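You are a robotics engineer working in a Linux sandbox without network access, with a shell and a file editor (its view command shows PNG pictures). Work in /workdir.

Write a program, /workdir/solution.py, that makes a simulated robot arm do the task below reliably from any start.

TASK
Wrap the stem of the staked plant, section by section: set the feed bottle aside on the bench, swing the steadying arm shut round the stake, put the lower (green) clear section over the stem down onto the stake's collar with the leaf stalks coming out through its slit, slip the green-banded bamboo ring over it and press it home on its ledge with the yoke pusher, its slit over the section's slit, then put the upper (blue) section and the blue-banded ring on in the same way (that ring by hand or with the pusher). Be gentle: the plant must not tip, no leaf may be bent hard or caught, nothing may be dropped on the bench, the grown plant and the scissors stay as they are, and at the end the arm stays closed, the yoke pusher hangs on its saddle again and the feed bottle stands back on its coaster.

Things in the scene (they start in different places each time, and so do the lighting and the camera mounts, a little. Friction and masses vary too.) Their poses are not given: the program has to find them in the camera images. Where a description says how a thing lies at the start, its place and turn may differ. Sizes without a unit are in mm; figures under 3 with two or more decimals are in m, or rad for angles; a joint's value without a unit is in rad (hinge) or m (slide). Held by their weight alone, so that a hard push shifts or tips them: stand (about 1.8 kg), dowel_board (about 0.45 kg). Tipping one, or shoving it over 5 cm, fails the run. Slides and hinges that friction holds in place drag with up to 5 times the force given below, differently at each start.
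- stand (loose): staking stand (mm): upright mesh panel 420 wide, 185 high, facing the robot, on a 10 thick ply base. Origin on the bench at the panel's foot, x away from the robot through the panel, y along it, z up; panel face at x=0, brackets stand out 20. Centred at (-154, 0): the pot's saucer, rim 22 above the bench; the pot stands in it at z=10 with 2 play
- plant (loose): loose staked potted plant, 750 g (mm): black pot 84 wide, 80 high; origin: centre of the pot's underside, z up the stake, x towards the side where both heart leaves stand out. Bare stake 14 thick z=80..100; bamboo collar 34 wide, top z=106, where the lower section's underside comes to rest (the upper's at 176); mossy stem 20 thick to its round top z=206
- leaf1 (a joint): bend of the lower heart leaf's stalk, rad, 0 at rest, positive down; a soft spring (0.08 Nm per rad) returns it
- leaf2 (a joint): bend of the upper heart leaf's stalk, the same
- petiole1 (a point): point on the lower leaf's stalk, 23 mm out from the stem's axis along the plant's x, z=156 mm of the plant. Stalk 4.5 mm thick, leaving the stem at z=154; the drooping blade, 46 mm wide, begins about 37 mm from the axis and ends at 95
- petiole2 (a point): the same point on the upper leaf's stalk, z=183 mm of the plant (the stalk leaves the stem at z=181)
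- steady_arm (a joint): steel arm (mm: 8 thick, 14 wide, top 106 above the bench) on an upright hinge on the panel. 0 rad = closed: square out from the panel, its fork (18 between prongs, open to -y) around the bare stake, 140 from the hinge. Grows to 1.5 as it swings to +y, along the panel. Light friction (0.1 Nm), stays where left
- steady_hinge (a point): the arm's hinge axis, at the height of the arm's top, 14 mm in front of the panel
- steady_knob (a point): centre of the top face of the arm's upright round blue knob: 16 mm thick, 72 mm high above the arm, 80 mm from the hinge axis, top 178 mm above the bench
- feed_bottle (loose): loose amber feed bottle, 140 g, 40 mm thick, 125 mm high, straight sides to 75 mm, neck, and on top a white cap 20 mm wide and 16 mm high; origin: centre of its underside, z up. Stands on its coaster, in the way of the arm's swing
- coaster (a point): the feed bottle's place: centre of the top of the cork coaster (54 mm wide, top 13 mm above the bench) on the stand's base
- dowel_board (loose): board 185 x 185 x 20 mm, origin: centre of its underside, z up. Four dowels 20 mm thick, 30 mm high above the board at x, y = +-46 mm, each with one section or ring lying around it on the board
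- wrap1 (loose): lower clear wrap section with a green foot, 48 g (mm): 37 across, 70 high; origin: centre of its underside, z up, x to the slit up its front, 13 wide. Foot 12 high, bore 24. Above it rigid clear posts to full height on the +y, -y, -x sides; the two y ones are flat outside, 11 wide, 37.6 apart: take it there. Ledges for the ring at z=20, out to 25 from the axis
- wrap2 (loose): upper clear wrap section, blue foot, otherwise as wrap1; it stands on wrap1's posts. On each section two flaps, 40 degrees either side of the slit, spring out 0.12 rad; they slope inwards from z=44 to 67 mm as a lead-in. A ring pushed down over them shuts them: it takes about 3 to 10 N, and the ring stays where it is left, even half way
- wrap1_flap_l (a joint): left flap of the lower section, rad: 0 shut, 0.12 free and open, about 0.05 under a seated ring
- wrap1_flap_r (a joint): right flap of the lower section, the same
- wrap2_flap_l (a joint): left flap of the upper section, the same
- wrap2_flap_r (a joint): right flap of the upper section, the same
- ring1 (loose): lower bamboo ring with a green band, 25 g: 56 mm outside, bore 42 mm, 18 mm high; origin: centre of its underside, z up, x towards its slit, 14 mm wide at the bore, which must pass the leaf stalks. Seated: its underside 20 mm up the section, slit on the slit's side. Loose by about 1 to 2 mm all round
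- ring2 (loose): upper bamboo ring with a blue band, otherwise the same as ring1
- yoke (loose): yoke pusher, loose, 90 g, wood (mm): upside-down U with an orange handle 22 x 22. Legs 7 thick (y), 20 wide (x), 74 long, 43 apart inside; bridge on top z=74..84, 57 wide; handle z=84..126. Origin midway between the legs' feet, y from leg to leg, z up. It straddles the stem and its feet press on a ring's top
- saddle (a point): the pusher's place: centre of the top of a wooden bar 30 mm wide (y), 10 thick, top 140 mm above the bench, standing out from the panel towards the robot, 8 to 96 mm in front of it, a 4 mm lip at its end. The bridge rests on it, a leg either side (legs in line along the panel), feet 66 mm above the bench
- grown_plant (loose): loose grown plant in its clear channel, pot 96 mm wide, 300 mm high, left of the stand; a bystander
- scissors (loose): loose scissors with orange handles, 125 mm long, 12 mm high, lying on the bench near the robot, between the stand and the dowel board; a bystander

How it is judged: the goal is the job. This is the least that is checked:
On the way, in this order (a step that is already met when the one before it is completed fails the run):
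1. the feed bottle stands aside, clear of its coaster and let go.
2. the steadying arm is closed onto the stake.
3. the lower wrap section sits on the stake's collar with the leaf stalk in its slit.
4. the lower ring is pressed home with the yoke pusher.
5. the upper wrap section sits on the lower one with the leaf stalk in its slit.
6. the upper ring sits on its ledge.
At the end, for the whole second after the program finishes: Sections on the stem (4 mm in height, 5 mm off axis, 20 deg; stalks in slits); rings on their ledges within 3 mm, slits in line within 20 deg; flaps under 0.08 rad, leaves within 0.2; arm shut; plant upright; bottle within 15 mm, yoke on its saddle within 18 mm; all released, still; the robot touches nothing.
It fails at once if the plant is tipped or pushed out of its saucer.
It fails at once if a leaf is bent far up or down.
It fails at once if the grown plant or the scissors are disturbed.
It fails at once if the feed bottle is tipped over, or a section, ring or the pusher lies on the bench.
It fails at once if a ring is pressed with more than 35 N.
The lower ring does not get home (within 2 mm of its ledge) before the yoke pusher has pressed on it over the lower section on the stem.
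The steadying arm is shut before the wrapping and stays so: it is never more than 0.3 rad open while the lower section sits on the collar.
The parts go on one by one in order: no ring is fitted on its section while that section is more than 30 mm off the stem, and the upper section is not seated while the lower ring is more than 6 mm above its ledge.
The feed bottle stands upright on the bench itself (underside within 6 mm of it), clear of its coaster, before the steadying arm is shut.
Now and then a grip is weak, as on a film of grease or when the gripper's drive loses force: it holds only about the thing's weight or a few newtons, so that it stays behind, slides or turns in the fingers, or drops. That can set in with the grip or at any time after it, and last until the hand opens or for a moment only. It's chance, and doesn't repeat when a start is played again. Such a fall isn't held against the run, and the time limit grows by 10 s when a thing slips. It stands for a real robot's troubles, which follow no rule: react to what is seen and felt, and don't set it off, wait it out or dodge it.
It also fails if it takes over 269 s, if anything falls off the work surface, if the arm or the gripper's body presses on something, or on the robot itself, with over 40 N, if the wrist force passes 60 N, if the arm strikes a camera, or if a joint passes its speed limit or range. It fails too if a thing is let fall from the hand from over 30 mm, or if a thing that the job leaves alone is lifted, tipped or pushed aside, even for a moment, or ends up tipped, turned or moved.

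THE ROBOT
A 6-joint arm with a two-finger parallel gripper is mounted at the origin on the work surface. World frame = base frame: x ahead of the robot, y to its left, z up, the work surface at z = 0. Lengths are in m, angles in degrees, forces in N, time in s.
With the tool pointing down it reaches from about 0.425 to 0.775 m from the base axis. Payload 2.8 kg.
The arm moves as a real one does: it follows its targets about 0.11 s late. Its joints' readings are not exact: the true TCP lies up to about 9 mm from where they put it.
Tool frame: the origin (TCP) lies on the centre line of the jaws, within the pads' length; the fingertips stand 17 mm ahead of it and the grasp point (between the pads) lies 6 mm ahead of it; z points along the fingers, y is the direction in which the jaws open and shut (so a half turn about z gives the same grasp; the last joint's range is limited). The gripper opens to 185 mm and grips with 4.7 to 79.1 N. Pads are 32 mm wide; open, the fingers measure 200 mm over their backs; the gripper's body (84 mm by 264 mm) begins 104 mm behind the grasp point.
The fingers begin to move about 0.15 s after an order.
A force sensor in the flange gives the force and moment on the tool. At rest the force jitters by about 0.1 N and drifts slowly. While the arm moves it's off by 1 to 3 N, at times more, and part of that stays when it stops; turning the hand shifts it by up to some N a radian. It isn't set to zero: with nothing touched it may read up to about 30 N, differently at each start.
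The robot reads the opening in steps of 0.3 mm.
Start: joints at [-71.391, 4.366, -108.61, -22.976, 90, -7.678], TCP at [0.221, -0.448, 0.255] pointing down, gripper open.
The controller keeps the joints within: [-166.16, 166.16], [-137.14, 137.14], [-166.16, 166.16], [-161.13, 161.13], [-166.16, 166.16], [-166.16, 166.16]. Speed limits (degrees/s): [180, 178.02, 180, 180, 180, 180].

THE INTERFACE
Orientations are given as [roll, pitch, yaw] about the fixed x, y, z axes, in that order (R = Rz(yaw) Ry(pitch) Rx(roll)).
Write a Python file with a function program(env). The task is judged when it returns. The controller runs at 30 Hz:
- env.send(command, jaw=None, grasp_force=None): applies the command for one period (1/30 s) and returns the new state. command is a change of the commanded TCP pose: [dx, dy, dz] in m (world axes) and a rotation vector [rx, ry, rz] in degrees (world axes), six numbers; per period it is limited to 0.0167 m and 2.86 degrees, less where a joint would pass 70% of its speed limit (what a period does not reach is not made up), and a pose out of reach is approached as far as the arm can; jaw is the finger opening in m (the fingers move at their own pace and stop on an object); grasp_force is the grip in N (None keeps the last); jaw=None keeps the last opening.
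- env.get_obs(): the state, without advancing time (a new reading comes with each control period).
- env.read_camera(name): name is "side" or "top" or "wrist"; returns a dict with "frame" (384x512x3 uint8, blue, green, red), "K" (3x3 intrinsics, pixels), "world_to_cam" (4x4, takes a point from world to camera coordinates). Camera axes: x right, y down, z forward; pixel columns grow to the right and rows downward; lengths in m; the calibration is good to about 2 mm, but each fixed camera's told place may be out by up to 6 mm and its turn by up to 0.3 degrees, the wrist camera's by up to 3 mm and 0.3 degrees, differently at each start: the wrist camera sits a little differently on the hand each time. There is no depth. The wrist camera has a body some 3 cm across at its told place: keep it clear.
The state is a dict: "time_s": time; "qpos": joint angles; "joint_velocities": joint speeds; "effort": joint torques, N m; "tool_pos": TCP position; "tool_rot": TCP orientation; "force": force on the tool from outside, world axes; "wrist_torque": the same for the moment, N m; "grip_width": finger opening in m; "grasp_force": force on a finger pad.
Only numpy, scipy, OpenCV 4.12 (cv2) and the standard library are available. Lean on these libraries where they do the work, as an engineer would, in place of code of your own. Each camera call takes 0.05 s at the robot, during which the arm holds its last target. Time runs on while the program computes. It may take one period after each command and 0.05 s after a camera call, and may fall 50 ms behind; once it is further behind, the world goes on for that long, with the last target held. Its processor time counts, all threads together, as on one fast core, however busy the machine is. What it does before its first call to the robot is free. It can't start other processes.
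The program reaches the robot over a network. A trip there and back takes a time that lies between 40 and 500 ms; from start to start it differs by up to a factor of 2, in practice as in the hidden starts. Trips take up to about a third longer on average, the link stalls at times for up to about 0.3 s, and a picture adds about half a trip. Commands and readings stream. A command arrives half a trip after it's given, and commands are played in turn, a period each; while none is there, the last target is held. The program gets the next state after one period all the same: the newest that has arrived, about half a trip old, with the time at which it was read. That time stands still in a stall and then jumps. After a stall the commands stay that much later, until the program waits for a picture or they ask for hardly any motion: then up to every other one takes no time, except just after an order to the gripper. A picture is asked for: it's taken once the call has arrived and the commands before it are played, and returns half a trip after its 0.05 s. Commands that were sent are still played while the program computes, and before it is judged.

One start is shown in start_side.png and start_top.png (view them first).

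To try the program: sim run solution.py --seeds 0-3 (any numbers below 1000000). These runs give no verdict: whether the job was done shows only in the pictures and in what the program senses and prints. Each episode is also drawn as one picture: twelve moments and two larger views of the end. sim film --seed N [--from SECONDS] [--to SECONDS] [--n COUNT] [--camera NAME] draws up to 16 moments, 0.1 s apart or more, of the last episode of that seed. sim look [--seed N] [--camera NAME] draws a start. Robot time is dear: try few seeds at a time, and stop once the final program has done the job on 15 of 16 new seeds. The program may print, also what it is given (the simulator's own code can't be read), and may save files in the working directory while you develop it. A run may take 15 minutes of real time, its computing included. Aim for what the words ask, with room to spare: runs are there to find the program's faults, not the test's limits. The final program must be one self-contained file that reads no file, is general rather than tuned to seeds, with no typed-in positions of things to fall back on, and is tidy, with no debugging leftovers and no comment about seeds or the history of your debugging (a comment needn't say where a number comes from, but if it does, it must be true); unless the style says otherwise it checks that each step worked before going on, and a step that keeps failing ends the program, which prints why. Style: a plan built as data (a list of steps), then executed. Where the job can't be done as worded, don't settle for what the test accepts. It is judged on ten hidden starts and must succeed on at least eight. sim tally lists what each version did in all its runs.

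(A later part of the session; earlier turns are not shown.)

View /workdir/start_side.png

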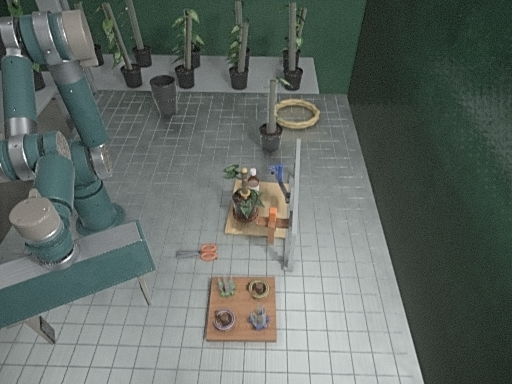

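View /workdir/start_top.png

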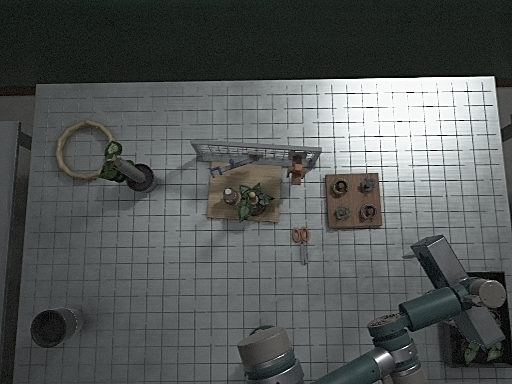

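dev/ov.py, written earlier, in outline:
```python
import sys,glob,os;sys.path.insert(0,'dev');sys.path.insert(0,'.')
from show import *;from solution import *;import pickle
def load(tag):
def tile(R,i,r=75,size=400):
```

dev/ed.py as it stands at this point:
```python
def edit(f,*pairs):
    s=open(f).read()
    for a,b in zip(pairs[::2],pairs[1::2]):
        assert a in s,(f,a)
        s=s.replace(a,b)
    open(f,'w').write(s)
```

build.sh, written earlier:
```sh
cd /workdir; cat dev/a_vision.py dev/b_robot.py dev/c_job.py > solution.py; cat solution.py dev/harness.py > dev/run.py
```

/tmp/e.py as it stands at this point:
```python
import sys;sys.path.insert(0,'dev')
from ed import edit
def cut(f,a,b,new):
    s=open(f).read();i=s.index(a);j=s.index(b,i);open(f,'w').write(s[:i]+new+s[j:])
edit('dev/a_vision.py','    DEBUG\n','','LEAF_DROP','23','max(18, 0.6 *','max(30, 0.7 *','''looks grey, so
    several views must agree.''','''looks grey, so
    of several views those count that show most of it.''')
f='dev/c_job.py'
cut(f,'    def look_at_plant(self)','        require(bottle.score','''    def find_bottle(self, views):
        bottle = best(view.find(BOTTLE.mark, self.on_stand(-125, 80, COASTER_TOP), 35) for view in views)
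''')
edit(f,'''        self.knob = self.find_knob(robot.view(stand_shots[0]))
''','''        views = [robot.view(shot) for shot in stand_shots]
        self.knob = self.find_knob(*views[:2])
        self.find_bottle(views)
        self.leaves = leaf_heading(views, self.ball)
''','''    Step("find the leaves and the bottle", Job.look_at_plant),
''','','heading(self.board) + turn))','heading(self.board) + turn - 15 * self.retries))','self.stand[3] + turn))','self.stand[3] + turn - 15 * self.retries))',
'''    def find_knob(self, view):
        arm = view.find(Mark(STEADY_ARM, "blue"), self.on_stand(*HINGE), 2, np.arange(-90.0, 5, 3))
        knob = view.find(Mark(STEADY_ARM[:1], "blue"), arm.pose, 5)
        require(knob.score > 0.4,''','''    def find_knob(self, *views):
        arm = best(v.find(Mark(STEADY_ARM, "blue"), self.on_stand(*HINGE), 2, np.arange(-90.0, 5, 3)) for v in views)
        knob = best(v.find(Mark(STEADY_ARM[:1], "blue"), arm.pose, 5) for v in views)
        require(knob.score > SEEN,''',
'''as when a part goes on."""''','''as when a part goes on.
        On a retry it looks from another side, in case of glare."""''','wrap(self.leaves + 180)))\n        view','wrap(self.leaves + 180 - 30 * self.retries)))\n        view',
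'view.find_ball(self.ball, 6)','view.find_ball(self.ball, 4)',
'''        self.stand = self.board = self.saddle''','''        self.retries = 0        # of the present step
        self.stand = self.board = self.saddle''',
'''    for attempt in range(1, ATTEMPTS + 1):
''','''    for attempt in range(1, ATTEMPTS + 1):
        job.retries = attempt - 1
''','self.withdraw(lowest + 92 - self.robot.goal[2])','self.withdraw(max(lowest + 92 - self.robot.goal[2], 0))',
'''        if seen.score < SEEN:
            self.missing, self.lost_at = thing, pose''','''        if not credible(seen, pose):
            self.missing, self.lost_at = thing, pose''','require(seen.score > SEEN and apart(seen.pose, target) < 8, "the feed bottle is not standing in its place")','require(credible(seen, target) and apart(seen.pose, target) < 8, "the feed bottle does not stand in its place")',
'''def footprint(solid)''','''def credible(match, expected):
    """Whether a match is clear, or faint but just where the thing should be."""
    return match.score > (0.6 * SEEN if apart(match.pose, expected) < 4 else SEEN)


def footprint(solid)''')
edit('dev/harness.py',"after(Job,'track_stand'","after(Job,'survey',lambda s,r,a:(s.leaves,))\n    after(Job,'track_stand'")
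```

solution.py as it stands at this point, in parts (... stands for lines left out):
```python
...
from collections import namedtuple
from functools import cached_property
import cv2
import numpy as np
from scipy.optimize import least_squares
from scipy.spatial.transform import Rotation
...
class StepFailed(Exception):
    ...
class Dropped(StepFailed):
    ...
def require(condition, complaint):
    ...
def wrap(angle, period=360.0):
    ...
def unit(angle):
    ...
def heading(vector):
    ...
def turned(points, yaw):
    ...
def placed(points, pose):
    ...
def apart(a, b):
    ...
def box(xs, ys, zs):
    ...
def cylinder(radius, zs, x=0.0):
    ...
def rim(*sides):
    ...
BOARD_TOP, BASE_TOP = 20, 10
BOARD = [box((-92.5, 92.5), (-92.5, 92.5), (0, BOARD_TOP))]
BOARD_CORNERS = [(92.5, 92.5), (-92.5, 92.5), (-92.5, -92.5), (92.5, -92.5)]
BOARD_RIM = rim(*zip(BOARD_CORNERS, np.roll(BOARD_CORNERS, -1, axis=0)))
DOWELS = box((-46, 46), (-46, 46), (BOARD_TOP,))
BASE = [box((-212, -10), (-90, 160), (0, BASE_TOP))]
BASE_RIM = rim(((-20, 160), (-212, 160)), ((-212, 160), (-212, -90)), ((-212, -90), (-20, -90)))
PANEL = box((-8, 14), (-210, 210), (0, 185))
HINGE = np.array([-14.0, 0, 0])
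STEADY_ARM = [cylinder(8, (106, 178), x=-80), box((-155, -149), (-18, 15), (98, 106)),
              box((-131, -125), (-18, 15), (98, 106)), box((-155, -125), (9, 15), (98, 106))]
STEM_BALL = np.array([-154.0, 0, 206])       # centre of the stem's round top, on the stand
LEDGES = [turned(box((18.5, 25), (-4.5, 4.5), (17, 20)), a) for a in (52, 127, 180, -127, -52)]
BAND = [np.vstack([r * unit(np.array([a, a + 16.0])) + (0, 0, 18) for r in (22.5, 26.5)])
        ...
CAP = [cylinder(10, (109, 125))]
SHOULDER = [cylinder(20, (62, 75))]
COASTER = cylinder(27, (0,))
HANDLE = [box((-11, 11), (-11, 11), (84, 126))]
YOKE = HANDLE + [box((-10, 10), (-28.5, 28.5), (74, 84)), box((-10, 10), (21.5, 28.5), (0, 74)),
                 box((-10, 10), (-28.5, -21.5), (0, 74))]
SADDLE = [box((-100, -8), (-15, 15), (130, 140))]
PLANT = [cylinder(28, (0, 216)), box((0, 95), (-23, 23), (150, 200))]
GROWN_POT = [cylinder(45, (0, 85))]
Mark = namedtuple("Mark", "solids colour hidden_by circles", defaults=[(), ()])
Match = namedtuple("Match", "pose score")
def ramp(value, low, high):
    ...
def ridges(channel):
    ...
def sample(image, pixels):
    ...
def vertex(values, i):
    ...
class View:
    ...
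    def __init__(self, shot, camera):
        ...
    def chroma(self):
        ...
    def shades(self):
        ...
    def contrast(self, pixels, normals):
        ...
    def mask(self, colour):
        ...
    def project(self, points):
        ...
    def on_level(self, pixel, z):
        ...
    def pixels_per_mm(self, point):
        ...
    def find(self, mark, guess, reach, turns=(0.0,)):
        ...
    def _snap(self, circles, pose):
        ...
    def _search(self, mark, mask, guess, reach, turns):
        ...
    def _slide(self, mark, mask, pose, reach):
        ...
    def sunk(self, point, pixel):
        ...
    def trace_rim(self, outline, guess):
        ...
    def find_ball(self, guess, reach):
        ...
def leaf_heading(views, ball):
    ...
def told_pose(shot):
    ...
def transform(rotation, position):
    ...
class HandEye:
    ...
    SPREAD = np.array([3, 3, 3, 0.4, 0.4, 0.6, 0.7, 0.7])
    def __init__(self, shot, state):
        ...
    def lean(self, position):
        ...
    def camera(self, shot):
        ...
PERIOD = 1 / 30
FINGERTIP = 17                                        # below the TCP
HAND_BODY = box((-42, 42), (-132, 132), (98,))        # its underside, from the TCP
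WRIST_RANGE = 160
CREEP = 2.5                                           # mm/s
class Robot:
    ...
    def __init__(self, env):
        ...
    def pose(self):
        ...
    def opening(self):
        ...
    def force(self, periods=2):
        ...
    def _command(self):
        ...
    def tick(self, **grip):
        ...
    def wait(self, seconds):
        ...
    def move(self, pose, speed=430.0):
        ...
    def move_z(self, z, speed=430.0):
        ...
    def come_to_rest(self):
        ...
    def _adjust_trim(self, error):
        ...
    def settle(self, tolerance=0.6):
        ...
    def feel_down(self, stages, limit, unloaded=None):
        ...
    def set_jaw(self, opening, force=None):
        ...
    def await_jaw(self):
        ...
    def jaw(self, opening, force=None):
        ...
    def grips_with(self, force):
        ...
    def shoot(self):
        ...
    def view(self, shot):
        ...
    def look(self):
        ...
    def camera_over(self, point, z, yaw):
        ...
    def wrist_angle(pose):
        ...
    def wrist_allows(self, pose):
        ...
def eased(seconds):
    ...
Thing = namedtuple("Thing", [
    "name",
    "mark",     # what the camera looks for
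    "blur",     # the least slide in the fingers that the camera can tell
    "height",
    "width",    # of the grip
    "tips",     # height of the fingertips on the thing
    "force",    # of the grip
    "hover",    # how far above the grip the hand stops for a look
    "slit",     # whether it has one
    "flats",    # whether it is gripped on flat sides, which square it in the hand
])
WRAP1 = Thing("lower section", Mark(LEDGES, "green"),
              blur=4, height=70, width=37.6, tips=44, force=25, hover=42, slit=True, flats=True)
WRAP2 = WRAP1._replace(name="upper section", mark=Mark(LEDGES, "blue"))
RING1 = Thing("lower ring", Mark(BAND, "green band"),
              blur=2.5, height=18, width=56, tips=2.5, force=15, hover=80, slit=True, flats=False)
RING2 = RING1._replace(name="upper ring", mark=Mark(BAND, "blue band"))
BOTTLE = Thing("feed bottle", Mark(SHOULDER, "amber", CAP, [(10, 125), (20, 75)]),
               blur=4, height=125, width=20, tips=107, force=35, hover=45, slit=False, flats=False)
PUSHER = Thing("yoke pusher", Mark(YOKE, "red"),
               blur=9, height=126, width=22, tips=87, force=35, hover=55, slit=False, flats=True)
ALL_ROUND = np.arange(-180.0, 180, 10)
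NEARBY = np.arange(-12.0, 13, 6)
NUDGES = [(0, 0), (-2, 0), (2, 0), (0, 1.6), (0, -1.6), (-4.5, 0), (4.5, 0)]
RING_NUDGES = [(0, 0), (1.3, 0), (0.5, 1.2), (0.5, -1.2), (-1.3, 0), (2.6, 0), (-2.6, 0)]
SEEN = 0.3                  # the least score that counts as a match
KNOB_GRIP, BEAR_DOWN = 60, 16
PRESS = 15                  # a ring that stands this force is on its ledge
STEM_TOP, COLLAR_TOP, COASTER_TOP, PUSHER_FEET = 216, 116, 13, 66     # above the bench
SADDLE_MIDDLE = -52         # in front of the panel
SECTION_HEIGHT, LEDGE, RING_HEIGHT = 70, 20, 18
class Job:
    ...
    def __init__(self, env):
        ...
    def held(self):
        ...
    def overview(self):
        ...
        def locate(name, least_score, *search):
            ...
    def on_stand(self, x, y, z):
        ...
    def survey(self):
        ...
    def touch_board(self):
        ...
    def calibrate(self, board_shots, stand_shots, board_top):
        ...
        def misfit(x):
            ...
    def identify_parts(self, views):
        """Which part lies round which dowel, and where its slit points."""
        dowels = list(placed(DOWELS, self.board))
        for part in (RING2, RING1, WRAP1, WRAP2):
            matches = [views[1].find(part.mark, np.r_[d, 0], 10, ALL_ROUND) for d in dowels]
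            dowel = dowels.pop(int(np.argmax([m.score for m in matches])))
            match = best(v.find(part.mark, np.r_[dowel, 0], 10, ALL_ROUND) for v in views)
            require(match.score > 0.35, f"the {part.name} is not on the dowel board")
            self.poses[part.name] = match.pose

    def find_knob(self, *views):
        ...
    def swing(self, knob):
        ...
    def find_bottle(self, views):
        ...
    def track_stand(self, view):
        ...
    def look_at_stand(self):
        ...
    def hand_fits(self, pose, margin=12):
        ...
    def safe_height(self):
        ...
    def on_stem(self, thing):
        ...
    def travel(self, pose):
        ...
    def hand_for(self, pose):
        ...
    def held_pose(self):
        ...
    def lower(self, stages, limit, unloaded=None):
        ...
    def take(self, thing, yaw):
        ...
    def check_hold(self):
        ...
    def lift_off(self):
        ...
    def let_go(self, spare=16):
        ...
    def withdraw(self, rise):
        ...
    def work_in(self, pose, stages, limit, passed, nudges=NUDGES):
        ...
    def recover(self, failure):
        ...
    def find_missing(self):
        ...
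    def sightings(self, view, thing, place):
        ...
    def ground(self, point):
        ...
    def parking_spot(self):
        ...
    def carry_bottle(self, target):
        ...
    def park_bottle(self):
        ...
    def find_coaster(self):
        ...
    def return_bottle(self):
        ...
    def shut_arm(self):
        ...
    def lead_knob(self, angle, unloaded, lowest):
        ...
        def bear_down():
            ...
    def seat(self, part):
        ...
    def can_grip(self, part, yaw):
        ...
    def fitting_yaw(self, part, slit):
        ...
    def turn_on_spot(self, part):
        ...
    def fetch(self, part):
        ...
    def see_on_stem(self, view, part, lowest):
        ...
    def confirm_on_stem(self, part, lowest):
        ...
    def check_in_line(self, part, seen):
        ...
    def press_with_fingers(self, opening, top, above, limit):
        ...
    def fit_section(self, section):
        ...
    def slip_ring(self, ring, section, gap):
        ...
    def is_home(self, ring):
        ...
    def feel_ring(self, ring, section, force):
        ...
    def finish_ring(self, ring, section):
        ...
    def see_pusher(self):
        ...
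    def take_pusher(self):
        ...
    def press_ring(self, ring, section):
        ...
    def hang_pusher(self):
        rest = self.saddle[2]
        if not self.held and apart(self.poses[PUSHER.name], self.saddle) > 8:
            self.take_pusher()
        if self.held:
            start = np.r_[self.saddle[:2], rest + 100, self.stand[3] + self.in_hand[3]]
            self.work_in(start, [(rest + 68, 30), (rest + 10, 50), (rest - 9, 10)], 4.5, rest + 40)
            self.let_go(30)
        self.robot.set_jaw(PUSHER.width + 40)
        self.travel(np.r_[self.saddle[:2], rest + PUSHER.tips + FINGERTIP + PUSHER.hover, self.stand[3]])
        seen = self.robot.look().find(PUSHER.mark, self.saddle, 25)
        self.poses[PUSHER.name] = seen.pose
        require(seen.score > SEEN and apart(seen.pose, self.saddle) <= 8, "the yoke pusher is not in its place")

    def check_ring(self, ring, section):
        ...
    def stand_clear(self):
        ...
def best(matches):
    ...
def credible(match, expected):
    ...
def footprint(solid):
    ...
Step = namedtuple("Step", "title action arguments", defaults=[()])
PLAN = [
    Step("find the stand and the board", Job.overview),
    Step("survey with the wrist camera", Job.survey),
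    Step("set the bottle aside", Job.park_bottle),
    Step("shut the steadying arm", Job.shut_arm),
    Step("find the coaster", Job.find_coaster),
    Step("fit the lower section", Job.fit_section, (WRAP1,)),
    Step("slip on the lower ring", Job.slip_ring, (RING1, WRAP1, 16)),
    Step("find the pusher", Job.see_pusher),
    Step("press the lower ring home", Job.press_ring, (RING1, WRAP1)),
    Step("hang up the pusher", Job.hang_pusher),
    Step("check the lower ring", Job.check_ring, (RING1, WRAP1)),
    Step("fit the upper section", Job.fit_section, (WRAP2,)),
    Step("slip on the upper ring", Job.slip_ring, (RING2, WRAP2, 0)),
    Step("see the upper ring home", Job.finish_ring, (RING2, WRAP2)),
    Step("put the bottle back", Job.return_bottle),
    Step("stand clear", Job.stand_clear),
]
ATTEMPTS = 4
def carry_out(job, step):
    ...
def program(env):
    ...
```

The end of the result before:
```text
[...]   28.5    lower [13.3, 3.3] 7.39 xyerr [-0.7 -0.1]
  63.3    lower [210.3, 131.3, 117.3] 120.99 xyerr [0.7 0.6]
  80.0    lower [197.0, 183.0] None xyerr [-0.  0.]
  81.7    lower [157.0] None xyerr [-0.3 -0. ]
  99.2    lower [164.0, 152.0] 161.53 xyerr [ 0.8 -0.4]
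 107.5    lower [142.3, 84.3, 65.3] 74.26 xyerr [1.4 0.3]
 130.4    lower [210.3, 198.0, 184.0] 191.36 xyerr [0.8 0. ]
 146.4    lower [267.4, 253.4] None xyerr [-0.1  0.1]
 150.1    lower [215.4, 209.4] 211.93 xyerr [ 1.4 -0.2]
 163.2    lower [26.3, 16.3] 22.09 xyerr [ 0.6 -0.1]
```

```bash
cd /workdir && cat > dev/t20.py <<'E'
from ov import *
for n,S,C,b,st,ball,lv,_ in pickle.load(open('data/cal.pk','rb')):
    V=[View(S[i],C[i]) for i in(2,3,4)];dw=list(placed(DOWELS,b));o=[]
    for p in (RING2,RING1,WRAP1,WRAP2):
        m=[V[1].find(p.mark,np.r_[d,0],10,ALL_ROUND).score for d in dw];d=dw.pop(int(np.argmax(m)));m=sorted(m+[0])
        a=[v.find(p.mark,np.r_[d,0],10,ALL_ROUND) for v in V]
        o.append('%.2f/%.2f best %.2f yaw~%.0f'%(m[-1],m[-2],best(a).score,max(abs(wrap(x.pose[3]-best(a).pose[3])) for x in a)))
    print(n,*o,sep=' | ')
R=load('236157');Q=load('236110')
grid([tile(R,i,70) for i in (30,33,39,40,42,43)]+[tile(Q,i,70) for i in (27,30,32,16)],5)
E
python3 dev/t20.py
```

View /workdir/dev/m.png

```text
235126_242 | 1.04/0.14 best 1.05 yaw~1 | 0.99/0.21 best 1.08 yaw~0 | 0.71/0.00 best 0.81 yaw~0 | 0.16/0.00 best 0.48 yaw~2
235117_855 | 1.08/0.17 best 1.08 yaw~1 | 0.71/0.16 best 0.71 yaw~7 | 0.66/0.00 best 0.66 yaw~2 | 0.71/0.00 best 0.71 yaw~0
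234432_547 | 0.98/0.22 best 1.02 yaw~1 | 1.07/0.19 best 1.07 yaw~0 | 0.85/0.03 best 0.85 yaw~1 | 0.85/0.00 best 0.85 yaw~0
232982_600 | 1.03/0.22 best 1.05 yaw~2 | 1.05/0.23 best 1.05 yaw~1 | 0.71/0.00 best 0.89 yaw~2 | 0.65/0.00 best 0.77 yaw~0
232846_194 | 0.96/0.35 best 1.02 yaw~2 | 1.03/0.23 best 1.03 yaw~0 | 0.79/0.06 best 0.88 yaw~1 | 0.78/0.00 best 0.78 yaw~5
232826_658 | 0.96/0.21 best 0.96 yaw~1 | 1.08/0.22 best 1.09 yaw~1 | 0.57/0.01 best 0.75 yaw~2 | 0.68/0.00 best 0.92 yaw~0
231759_228 | 0.73/0.19 best 1.07 yaw~1 | 1.04/0.13 best 1.07 yaw~2 | 0.47/0.00 best 0.88 yaw~0 | 0.85/0.00 best 0.85 yaw~0
231733_168 | 1.03/0.17 best 1.03 yaw~2 | 1.09/0.18 best 1.10 yaw~2 | 0.82/0.00 best 0.90 yaw~0 | 0.67/0.00 best 0.75 yaw~1
231717_165 | 0.74/0.16 best 0.93 yaw~1 | 1.05/0.18 best 1.08 yaw~1 | 0.77/0.00 best 0.87 yaw~0 | 0.81/0.00 best 0.81 yaw~0
231667_386 | 1.06/0.28 best 1.09 yaw~0 | 1.04/0.16 best 1.08 yaw~1 | 0.77/0.04 best 0.82 yaw~0 | 0.64/0.00 best 0.77 yaw~1
224509_579 | 0.89/0.29 best 0.94 yaw~1 | 1.09/0.33 best 1.10 yaw~1 | 0.81/0.03 best 0.81 yaw~3 | 0.83/0.00 best 0.83 yaw~0
223891_992 | 1.02/0.31 best 1.06 yaw~1 | 1.08/0.26 best 1.08 yaw~2 | 0.90/0.01 best 0.90 yaw~1 | 0.82/0.00 best 0.85 yaw~1
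223838_989 | 0.95/0.33 best 0.99 yaw~1 | 1.01/0.19 best 1.04 yaw~0 | 0.74/0.01 best 0.92 yaw~1 | 0.63/0.00 best 0.86 yaw~2
223691_277 | 0.97/0.30 best 0.97 yaw~1 | 1.05/0.14 best 1.07 yaw~1 | 0.80/0.05 best 0.80 yaw~0 | 0.86/0.00 best 0.86 yaw~2
222670_231 | 0.94/0.18 best 0.97 yaw~1 | 1.09/0.26 best 1.10 yaw~1 | 0.86/0.01 best 0.86 yaw~2 | 0.77/0.00 best 0.77 yaw~1
222658_454 | 0.94/0.17 best 1.00 yaw~1 | 1.08/0.25 best 1.08 yaw~1 | 0.75/0.00 best 0.87 yaw~2 | 0.83/0.00 best 0.83 yaw~1
222472_326 | 1.01/0.20 best 1.01 yaw~0 | 0.80/0.22 best 1.07 yaw~1 | 0.86/0.01 best 0.86 yaw~0 | 0.80/0.00 best 0.81 yaw~0
222156_581 | 1.00/0.18 best 1.01 yaw~2 | 1.11/0.19 best 1.11 yaw~1 | 0.75/0.01 best 0.82 yaw~2 | 0.74/0.00 best 0.89 yaw~1
n_222154_4 | 0.99/0.15 best 0.99 yaw~1 | 1.06/0.26 best 1.06 yaw~4 | 0.80/0.00 best 0.80 yaw~4 | 0.63/0.00 best 0.81 yaw~1
222147_163 | 1.02/0.26 best 1.02 yaw~1 | 1.07/0.21 best 1.09 yaw~1 | 0.87/0.01 best 0.87 yaw~1 | 0.82/0.00 best 0.82 yaw~0
221282_172 | 0.88/0.25 best 0.93 yaw~0 | 1.06/0.19 best 1.10 yaw~1 | 0.91/0.01 best 0.91 yaw~1 | 0.83/0.00 best 0.83 yaw~1
_221268_77 | 0.97/0.34 best 0.98 yaw~1 | 1.08/0.19 best 1.09 yaw~1 | 0.88/0.01 best 0.88 yaw~1 | 0.73/0.00 best 0.91 yaw~0
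220627_561 | 1.02/0.26 best 1.06 yaw~1 | 1.07/0.32 best 1.08 yaw~1 | 0.65/0.02 best 0.92 yaw~4 | 0.92/0.00 best 0.92 yaw~1
```

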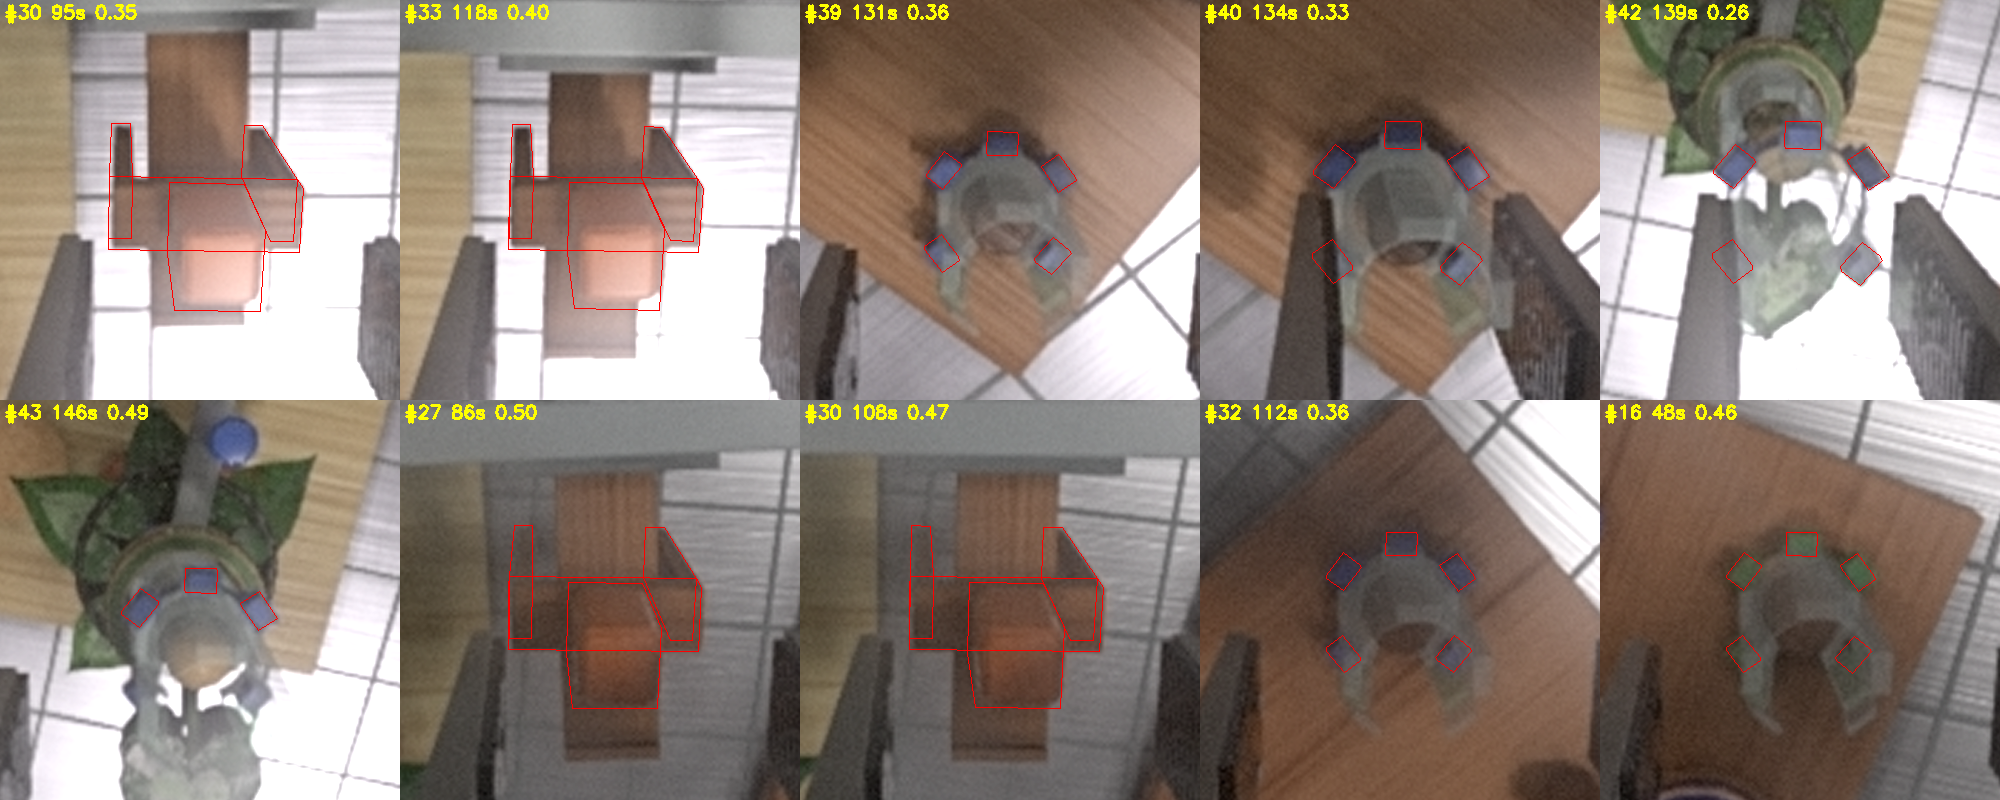

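```bash
cd /workdir && cat > /tmp/e.py <<'E'
import sys;sys.path.insert(0,'dev')
from ed import edit
edit('dev/c_job.py','''require(seen.score > SEEN and apart(seen.pose, self.saddle) <= 8, "the yoke pusher is not in its place")''','''require(credible(seen, self.saddle) and apart(seen.pose, self.saddle) <= 8,
                "the yoke pusher is not in its place")''','require(match.score > 0.35, f"the {part.name} is not on','require(match.score > SEEN, f"the {part.name} is not on')
E
python3 /tmp/e.py; sh dev/build.sh; python3 -m pyflakes solution.py; md5sum solution.py; time sim run solution.py --seeds 400-402; time sim run solution.py --seeds 403-405
```

```text
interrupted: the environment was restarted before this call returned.
```

Call bash:
```json
{"restart": true}
```

```bash
cd /workdir; md5sum solution.py; cat dev/a_vision.py dev/b_robot.py dev/c_job.py | cmp - solution.py; grep -nE "credible\(|DEBUG|seed|open\(|pickle|print\(|is not on the dowel" solution.py; python3 -m pyflakes solution.py; timeout 20 sim tally; ls -lt pics | head -6
```

```text
1ecf5eab0092dcdcd36940b8960978e8  solution.py
686:            require(match.score > SEEN, f"the {part.name} is not on the dowel board")
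737:            and cv2.intersectConvexConvex(footprint(solid), footprint(body))[0] > 0 for solid in obstacles)
786:        if not credible(seen, pose):
816:            print(f"The {thing.name} has slid about {slide:.0f} mm in the fingers.")
910:            if cv2.pointPolygonTest(footprint(placed(solid, pose)), tuple(point[:2]), False) > 0:
938:        require(credible(seen, target) and apart(seen.pose, target) < 8, "the feed bottle does not stand in its place")
1171:        require(credible(seen, self.saddle) and apart(seen.pose, self.saddle) <= 8,
1194:def credible(match, expected):
1199:def footprint(solid):
1237:            print(f"Attempt {attempt} to {step.title}: {failure}.")
1246:            print(f"Stopped: could not {step.title}.")
1248:    print("The stem is wrapped.")
versions 1-4: 6 runs
version 5, dev/run.py: 3 runs, on seeds 0-2; peak wrist force 36 N, highest fall 4 mm, largest shift of a thing to be left alone 69 mm
version 6, dev/run.py: 4 runs, on seeds 0-1,3,5; peak wrist force 32 N, highest fall 1 mm, largest shift of a thing to be left alone 6 mm
version 7, dev/run.py: 8 runs, on seeds 1,3,13,15,17,20,31,59; peak wrist force 29 N, highest fall 0 mm, largest shift of a thing to be left alone 4 mm
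version 8, dev/run.py: 8 runs, on seeds 15,20,100-105; peak wrist force 29 N, highest fall 2 mm, largest shift of a thing to be left alone 3 mm
version 9, dev/run.py: 4 runs, on seeds 20,100,103-104; peak wrist force 31 N, highest fall 0 mm, largest shift of a thing to be left alone 2 mm
version 10, dev/run.py: 4 runs, on seeds 200-203; peak wrist force 30 N, highest fall 18 mm, largest shift of a thing to be left alone 3 mm
version 11, dev/run_inject.py: 1 runs, on seeds 200; peak wrist force 29 N, highest fall 208 mm, largest shift of a thing to be left alone 0 mm
version 12, dev/run_inject.py: 1 runs, on seeds 200; peak wrist force 27 N, highest fall 0 mm, largest shift of a thing to be left alone 1 mm
version 13, solution.py: 3 runs, on seeds 300-302; peak wrist force 29 N, highest fall 0 mm, largest shift of a thing to be left alone 5 mm
version 14, dev/run_short.py: 2 runs, on seeds 301-302; peak wrist force 14 N, highest fall 0 mm, largest shift of a thing to be left alone 1 mm
version 15, dev/run.py: 3 runs, on seeds 301-303; peak wrist force 29 N, highest fall 0 mm, largest shift of a thing to be left alone 2 mm
version 16, solution.py as it stands: 3 runs, on seeds 400-402; peak wrist force 29 N, highest fall 1 mm, largest shift of a thing to be left alone 2 mm
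total 114416
-rw-r--r-- 1 agent agent 2014319 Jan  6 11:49 film_47_303.png
-rw-r--r-- 1 agent agent 2022635 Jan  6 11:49 film_47_302.png
-rw-r--r-- 1 agent agent 2006977 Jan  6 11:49 film_47_301.png
-rw-r--r-- 1 agent agent 2047649 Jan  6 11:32 film_44_302.png
-rw-r--r-- 1 agent agent 2011141 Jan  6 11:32 film_44_301.png
```

```bash
cd /workdir && (setsid timeout 820 sim run solution.py --seeds 403-405 > /tmp/last.txt 2>&1 &) ; for f in $(grep -l "seed 40[0-2]" /tmp/bash_jobs.*/*/stdout 2>/dev/null); do echo $f; head -40 $f; done; for s in 400 401 402; do timeout 25 sim film --seed $s --from 150 --n 4 --camera wrist; done; cat /tmp/last.txt
```

```text
/tmp/bash_jobs.1000/4665262ccadc/stdout
1ecf5eab0092dcdcd36940b8960978e8  solution.py
seed 400: ran (171.81 s, 0.97 s of it while the program computed)
  peaks (forces smoothed over 0.04 s; joint_speed as a share of its limit): {'wrist_N': 26.03, 'joint_speed': 0.51}
  printed:
    The stem is wrapped.
seed 401: ran (183.34 s, 1.21 s of it while the program computed)
  peaks (forces smoothed over 0.04 s; joint_speed as a share of its limit): {'wrist_N': 28.03, 'joint_speed': 0.5}
  printed:
    The upper section has slid about 7 mm in the fingers.
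    Attempt 1 to fit the upper section: the upper section slips in the fingers.
    Attempt 1 to put the bottle back: the feed bottle has slipped out of the hand.
    The stem is wrapped.
seed 402: ran (170.14 s, 1.2 s of it while the program computed)
  peaks (forces smoothed over 0.04 s; joint_speed as a share of its limit): {'wrist_N': 29.19, 'joint_speed': 0.53}
  printed:
    The upper section has slid about 9 mm in the fingers.
    Attempt 1 to fit the upper section: the upper section slips in the fingers.
    The stem is wrapped.
picture: /workdir/pics/part_1_400.png
picture: /workdir/pics/part_2_401.png
picture: /workdir/pics/part_3_402.png
bash: line 15: setsid: command not found
```

```bash
cd /workdir && (timeout 780 sim run solution.py --seeds 403-405 > /tmp/last.txt 2>&1 &) ; sleep 3; cat /tmp/last.txt; python3 -c "
import cv2,numpy as np
I=[cv2.imread('pics/part_%d_%d.png'%(i+1,400+i)) for i in range(3)]
cv2.imwrite('dev/m.png',np.vstack(I) if I[0].shape[1]>2*I[0].shape[0] else np.hstack(I))"
```

View /workdir/dev/m.png

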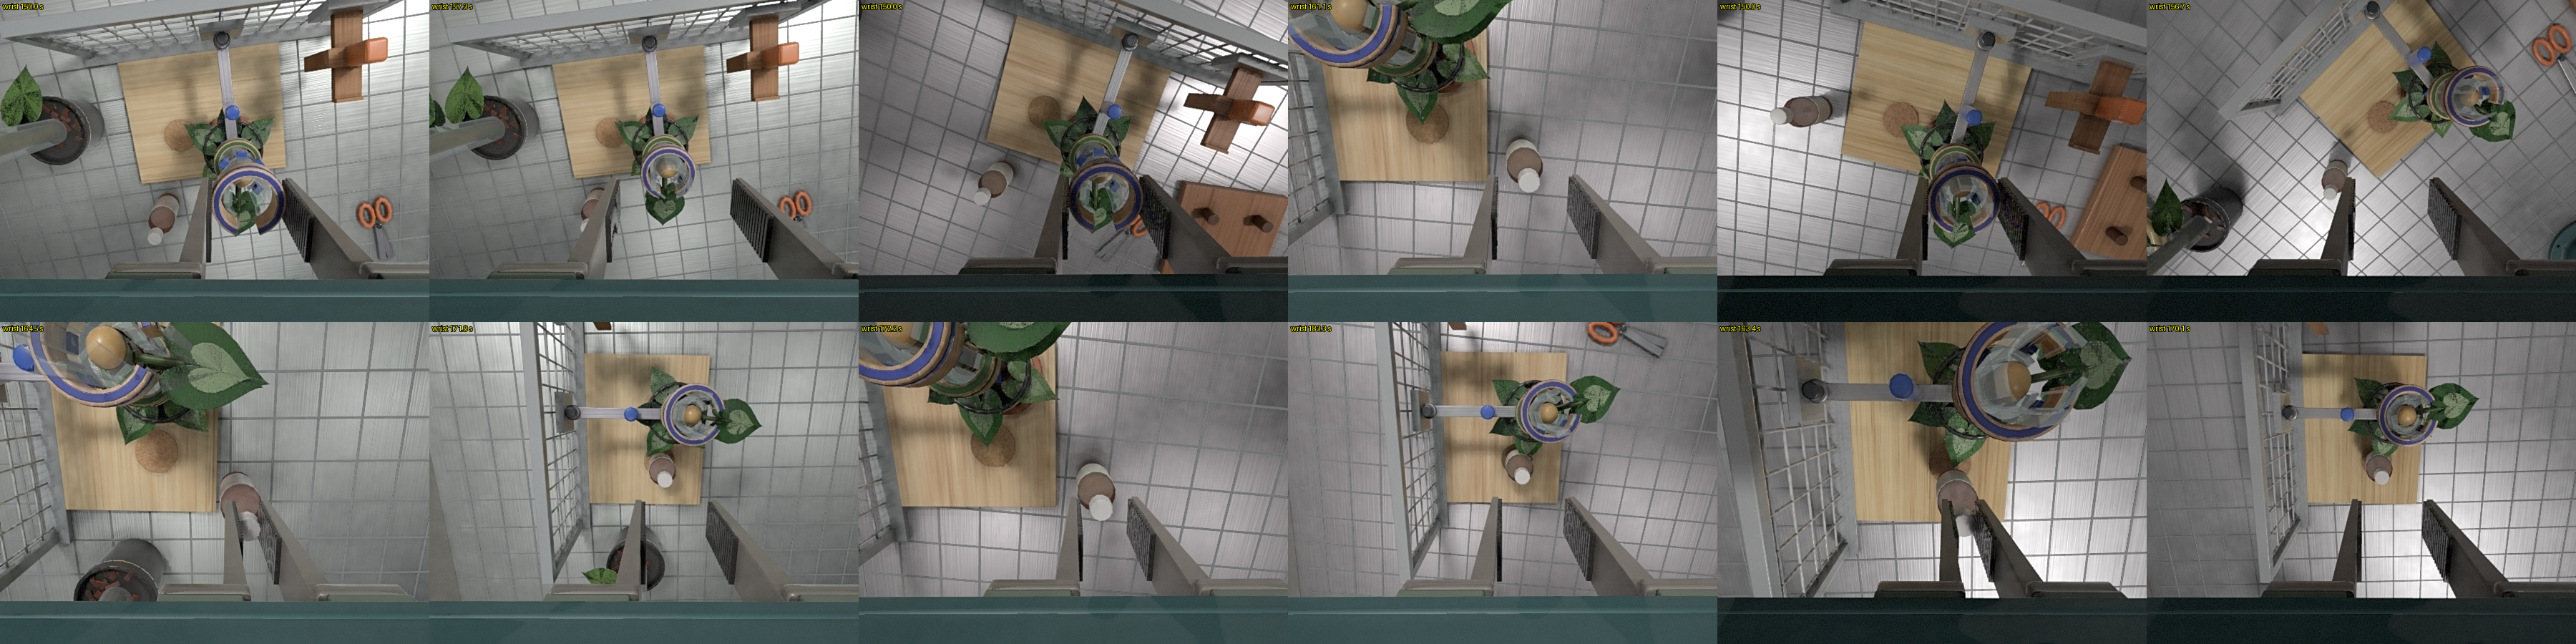

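```bash
cd /workdir; for i in $(seq 150); do grep -qE "^[0-9]+ run" /tmp/last.txt && break; sleep 5; done; cat /tmp/last.txt; md5sum solution.py; timeout 10 sim tally | tail -1; timeout 10 python3 -c "
import cv2,numpy as np,glob
cv2.imwrite('dev/end.png',np.vstack([cv2.imread(f)[675:] for f in sorted(glob.glob('pics/film_*_40[345].png'))]))"
```

View /workdir/dev/end.png

```text
1ecf5eab0092dcdcd36940b8960978e8  solution.py
version 16, solution.py as it stands: 3 runs, on seeds 400-402; peak wrist force 29 N, highest fall 1 mm, largest shift of a thing to be left alone 2 mm
Traceback (most recent call last):
  File "<string>", line 3, in <module>
    cv2.imwrite('dev/end.png',np.vstack([cv2.imread(f)[675:] for f in sorted(glob.glob('pics/film_*_40[345].png'))]))
                              ~~~~~~~~~^^^^^^^^^^^^^^^^^^^^^^^^^^^^^^^^^^^^^^^^^^^^^^^^^^^^^^^^^^^^^^^^^^^^^^^^^^^^^
ValueError: need at least one array to concatenate
```

```text
The path /workdir/dev/end.png does not exist. Please provide a valid path.
```

```bash
cd /workdir; sleep 15; cat /tmp/last.txt; timeout 10 sim tally | tail -1
```

```text
version 16, solution.py as it stands: 6 runs, on seeds 400-405; peak wrist force 29 N, highest fall 1 mm, largest shift of a thing to be left alone 2 mm
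```

```bash
cd /workdir; for s in 403 404 405; do timeout 15 sim film --seed $s --from 130 --n 4 --camera wrist; done; timeout 8 python3 -c "
import cv2,numpy as np,glob
cv2.imwrite('dev/end.png',np.hstack([cv2.imread(f) for f in sorted(glob.glob('pics/part_*_40[345].png'),key=lambda f:f[-7:])]))"
```

View /workdir/dev/end.png

```text
picture: /workdir/pics/part_4_403.png
picture: /workdir/pics/part_5_404.png
picture: /workdir/pics/part_6_405.png
```

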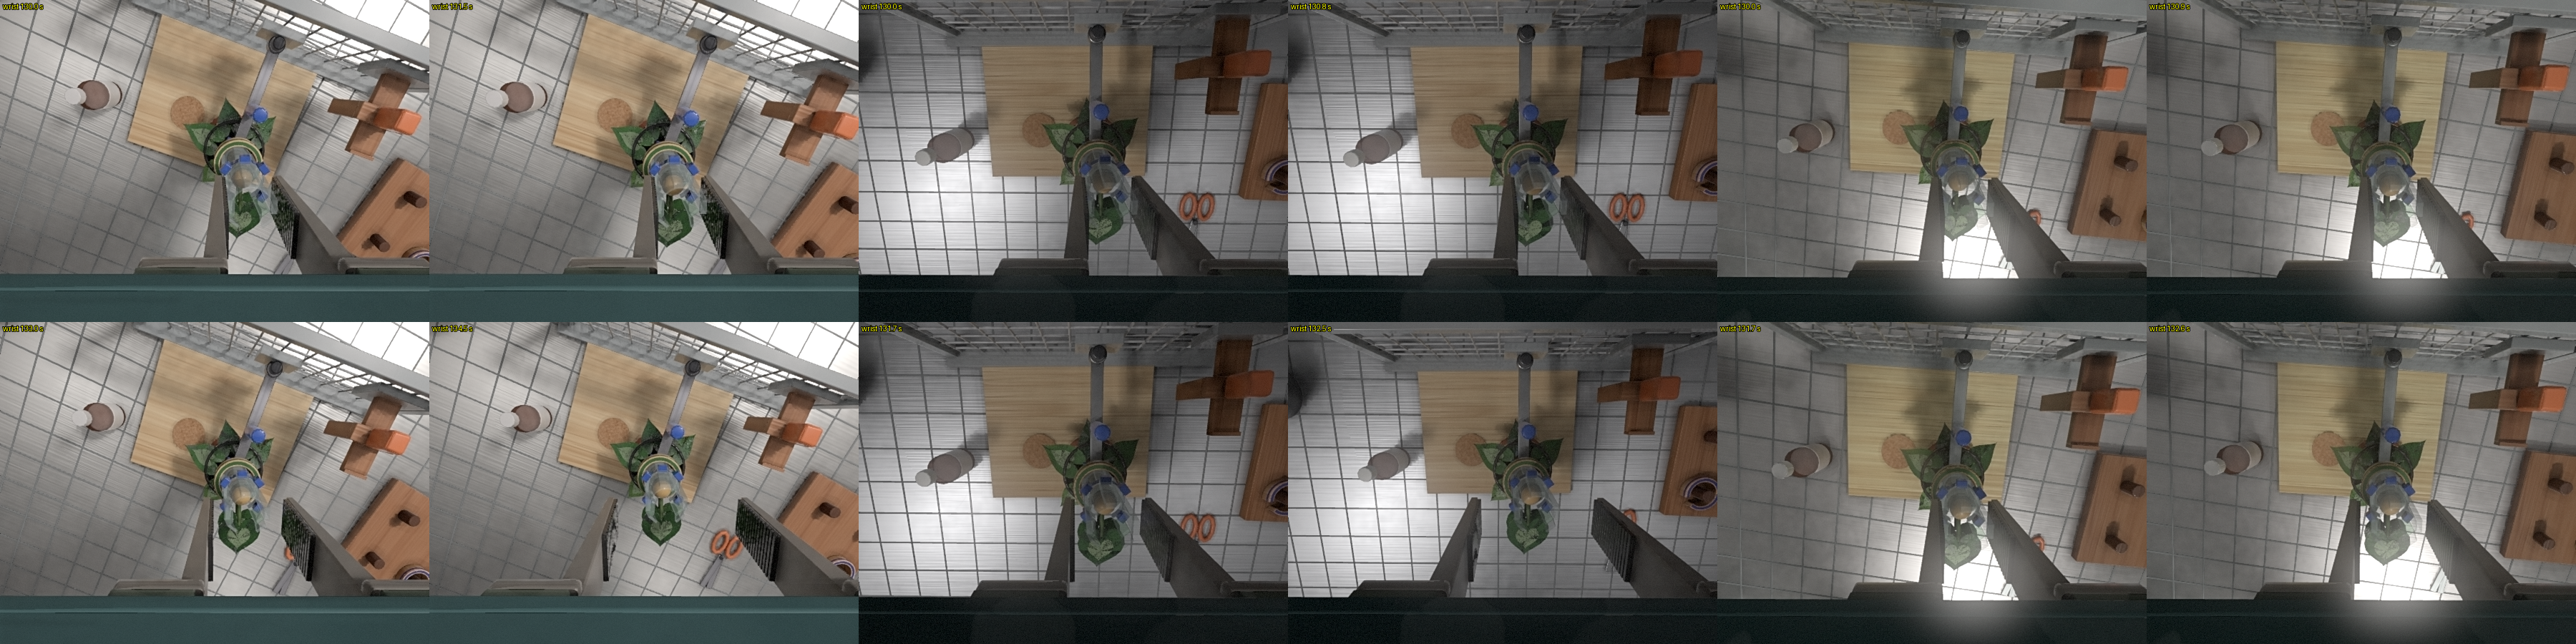

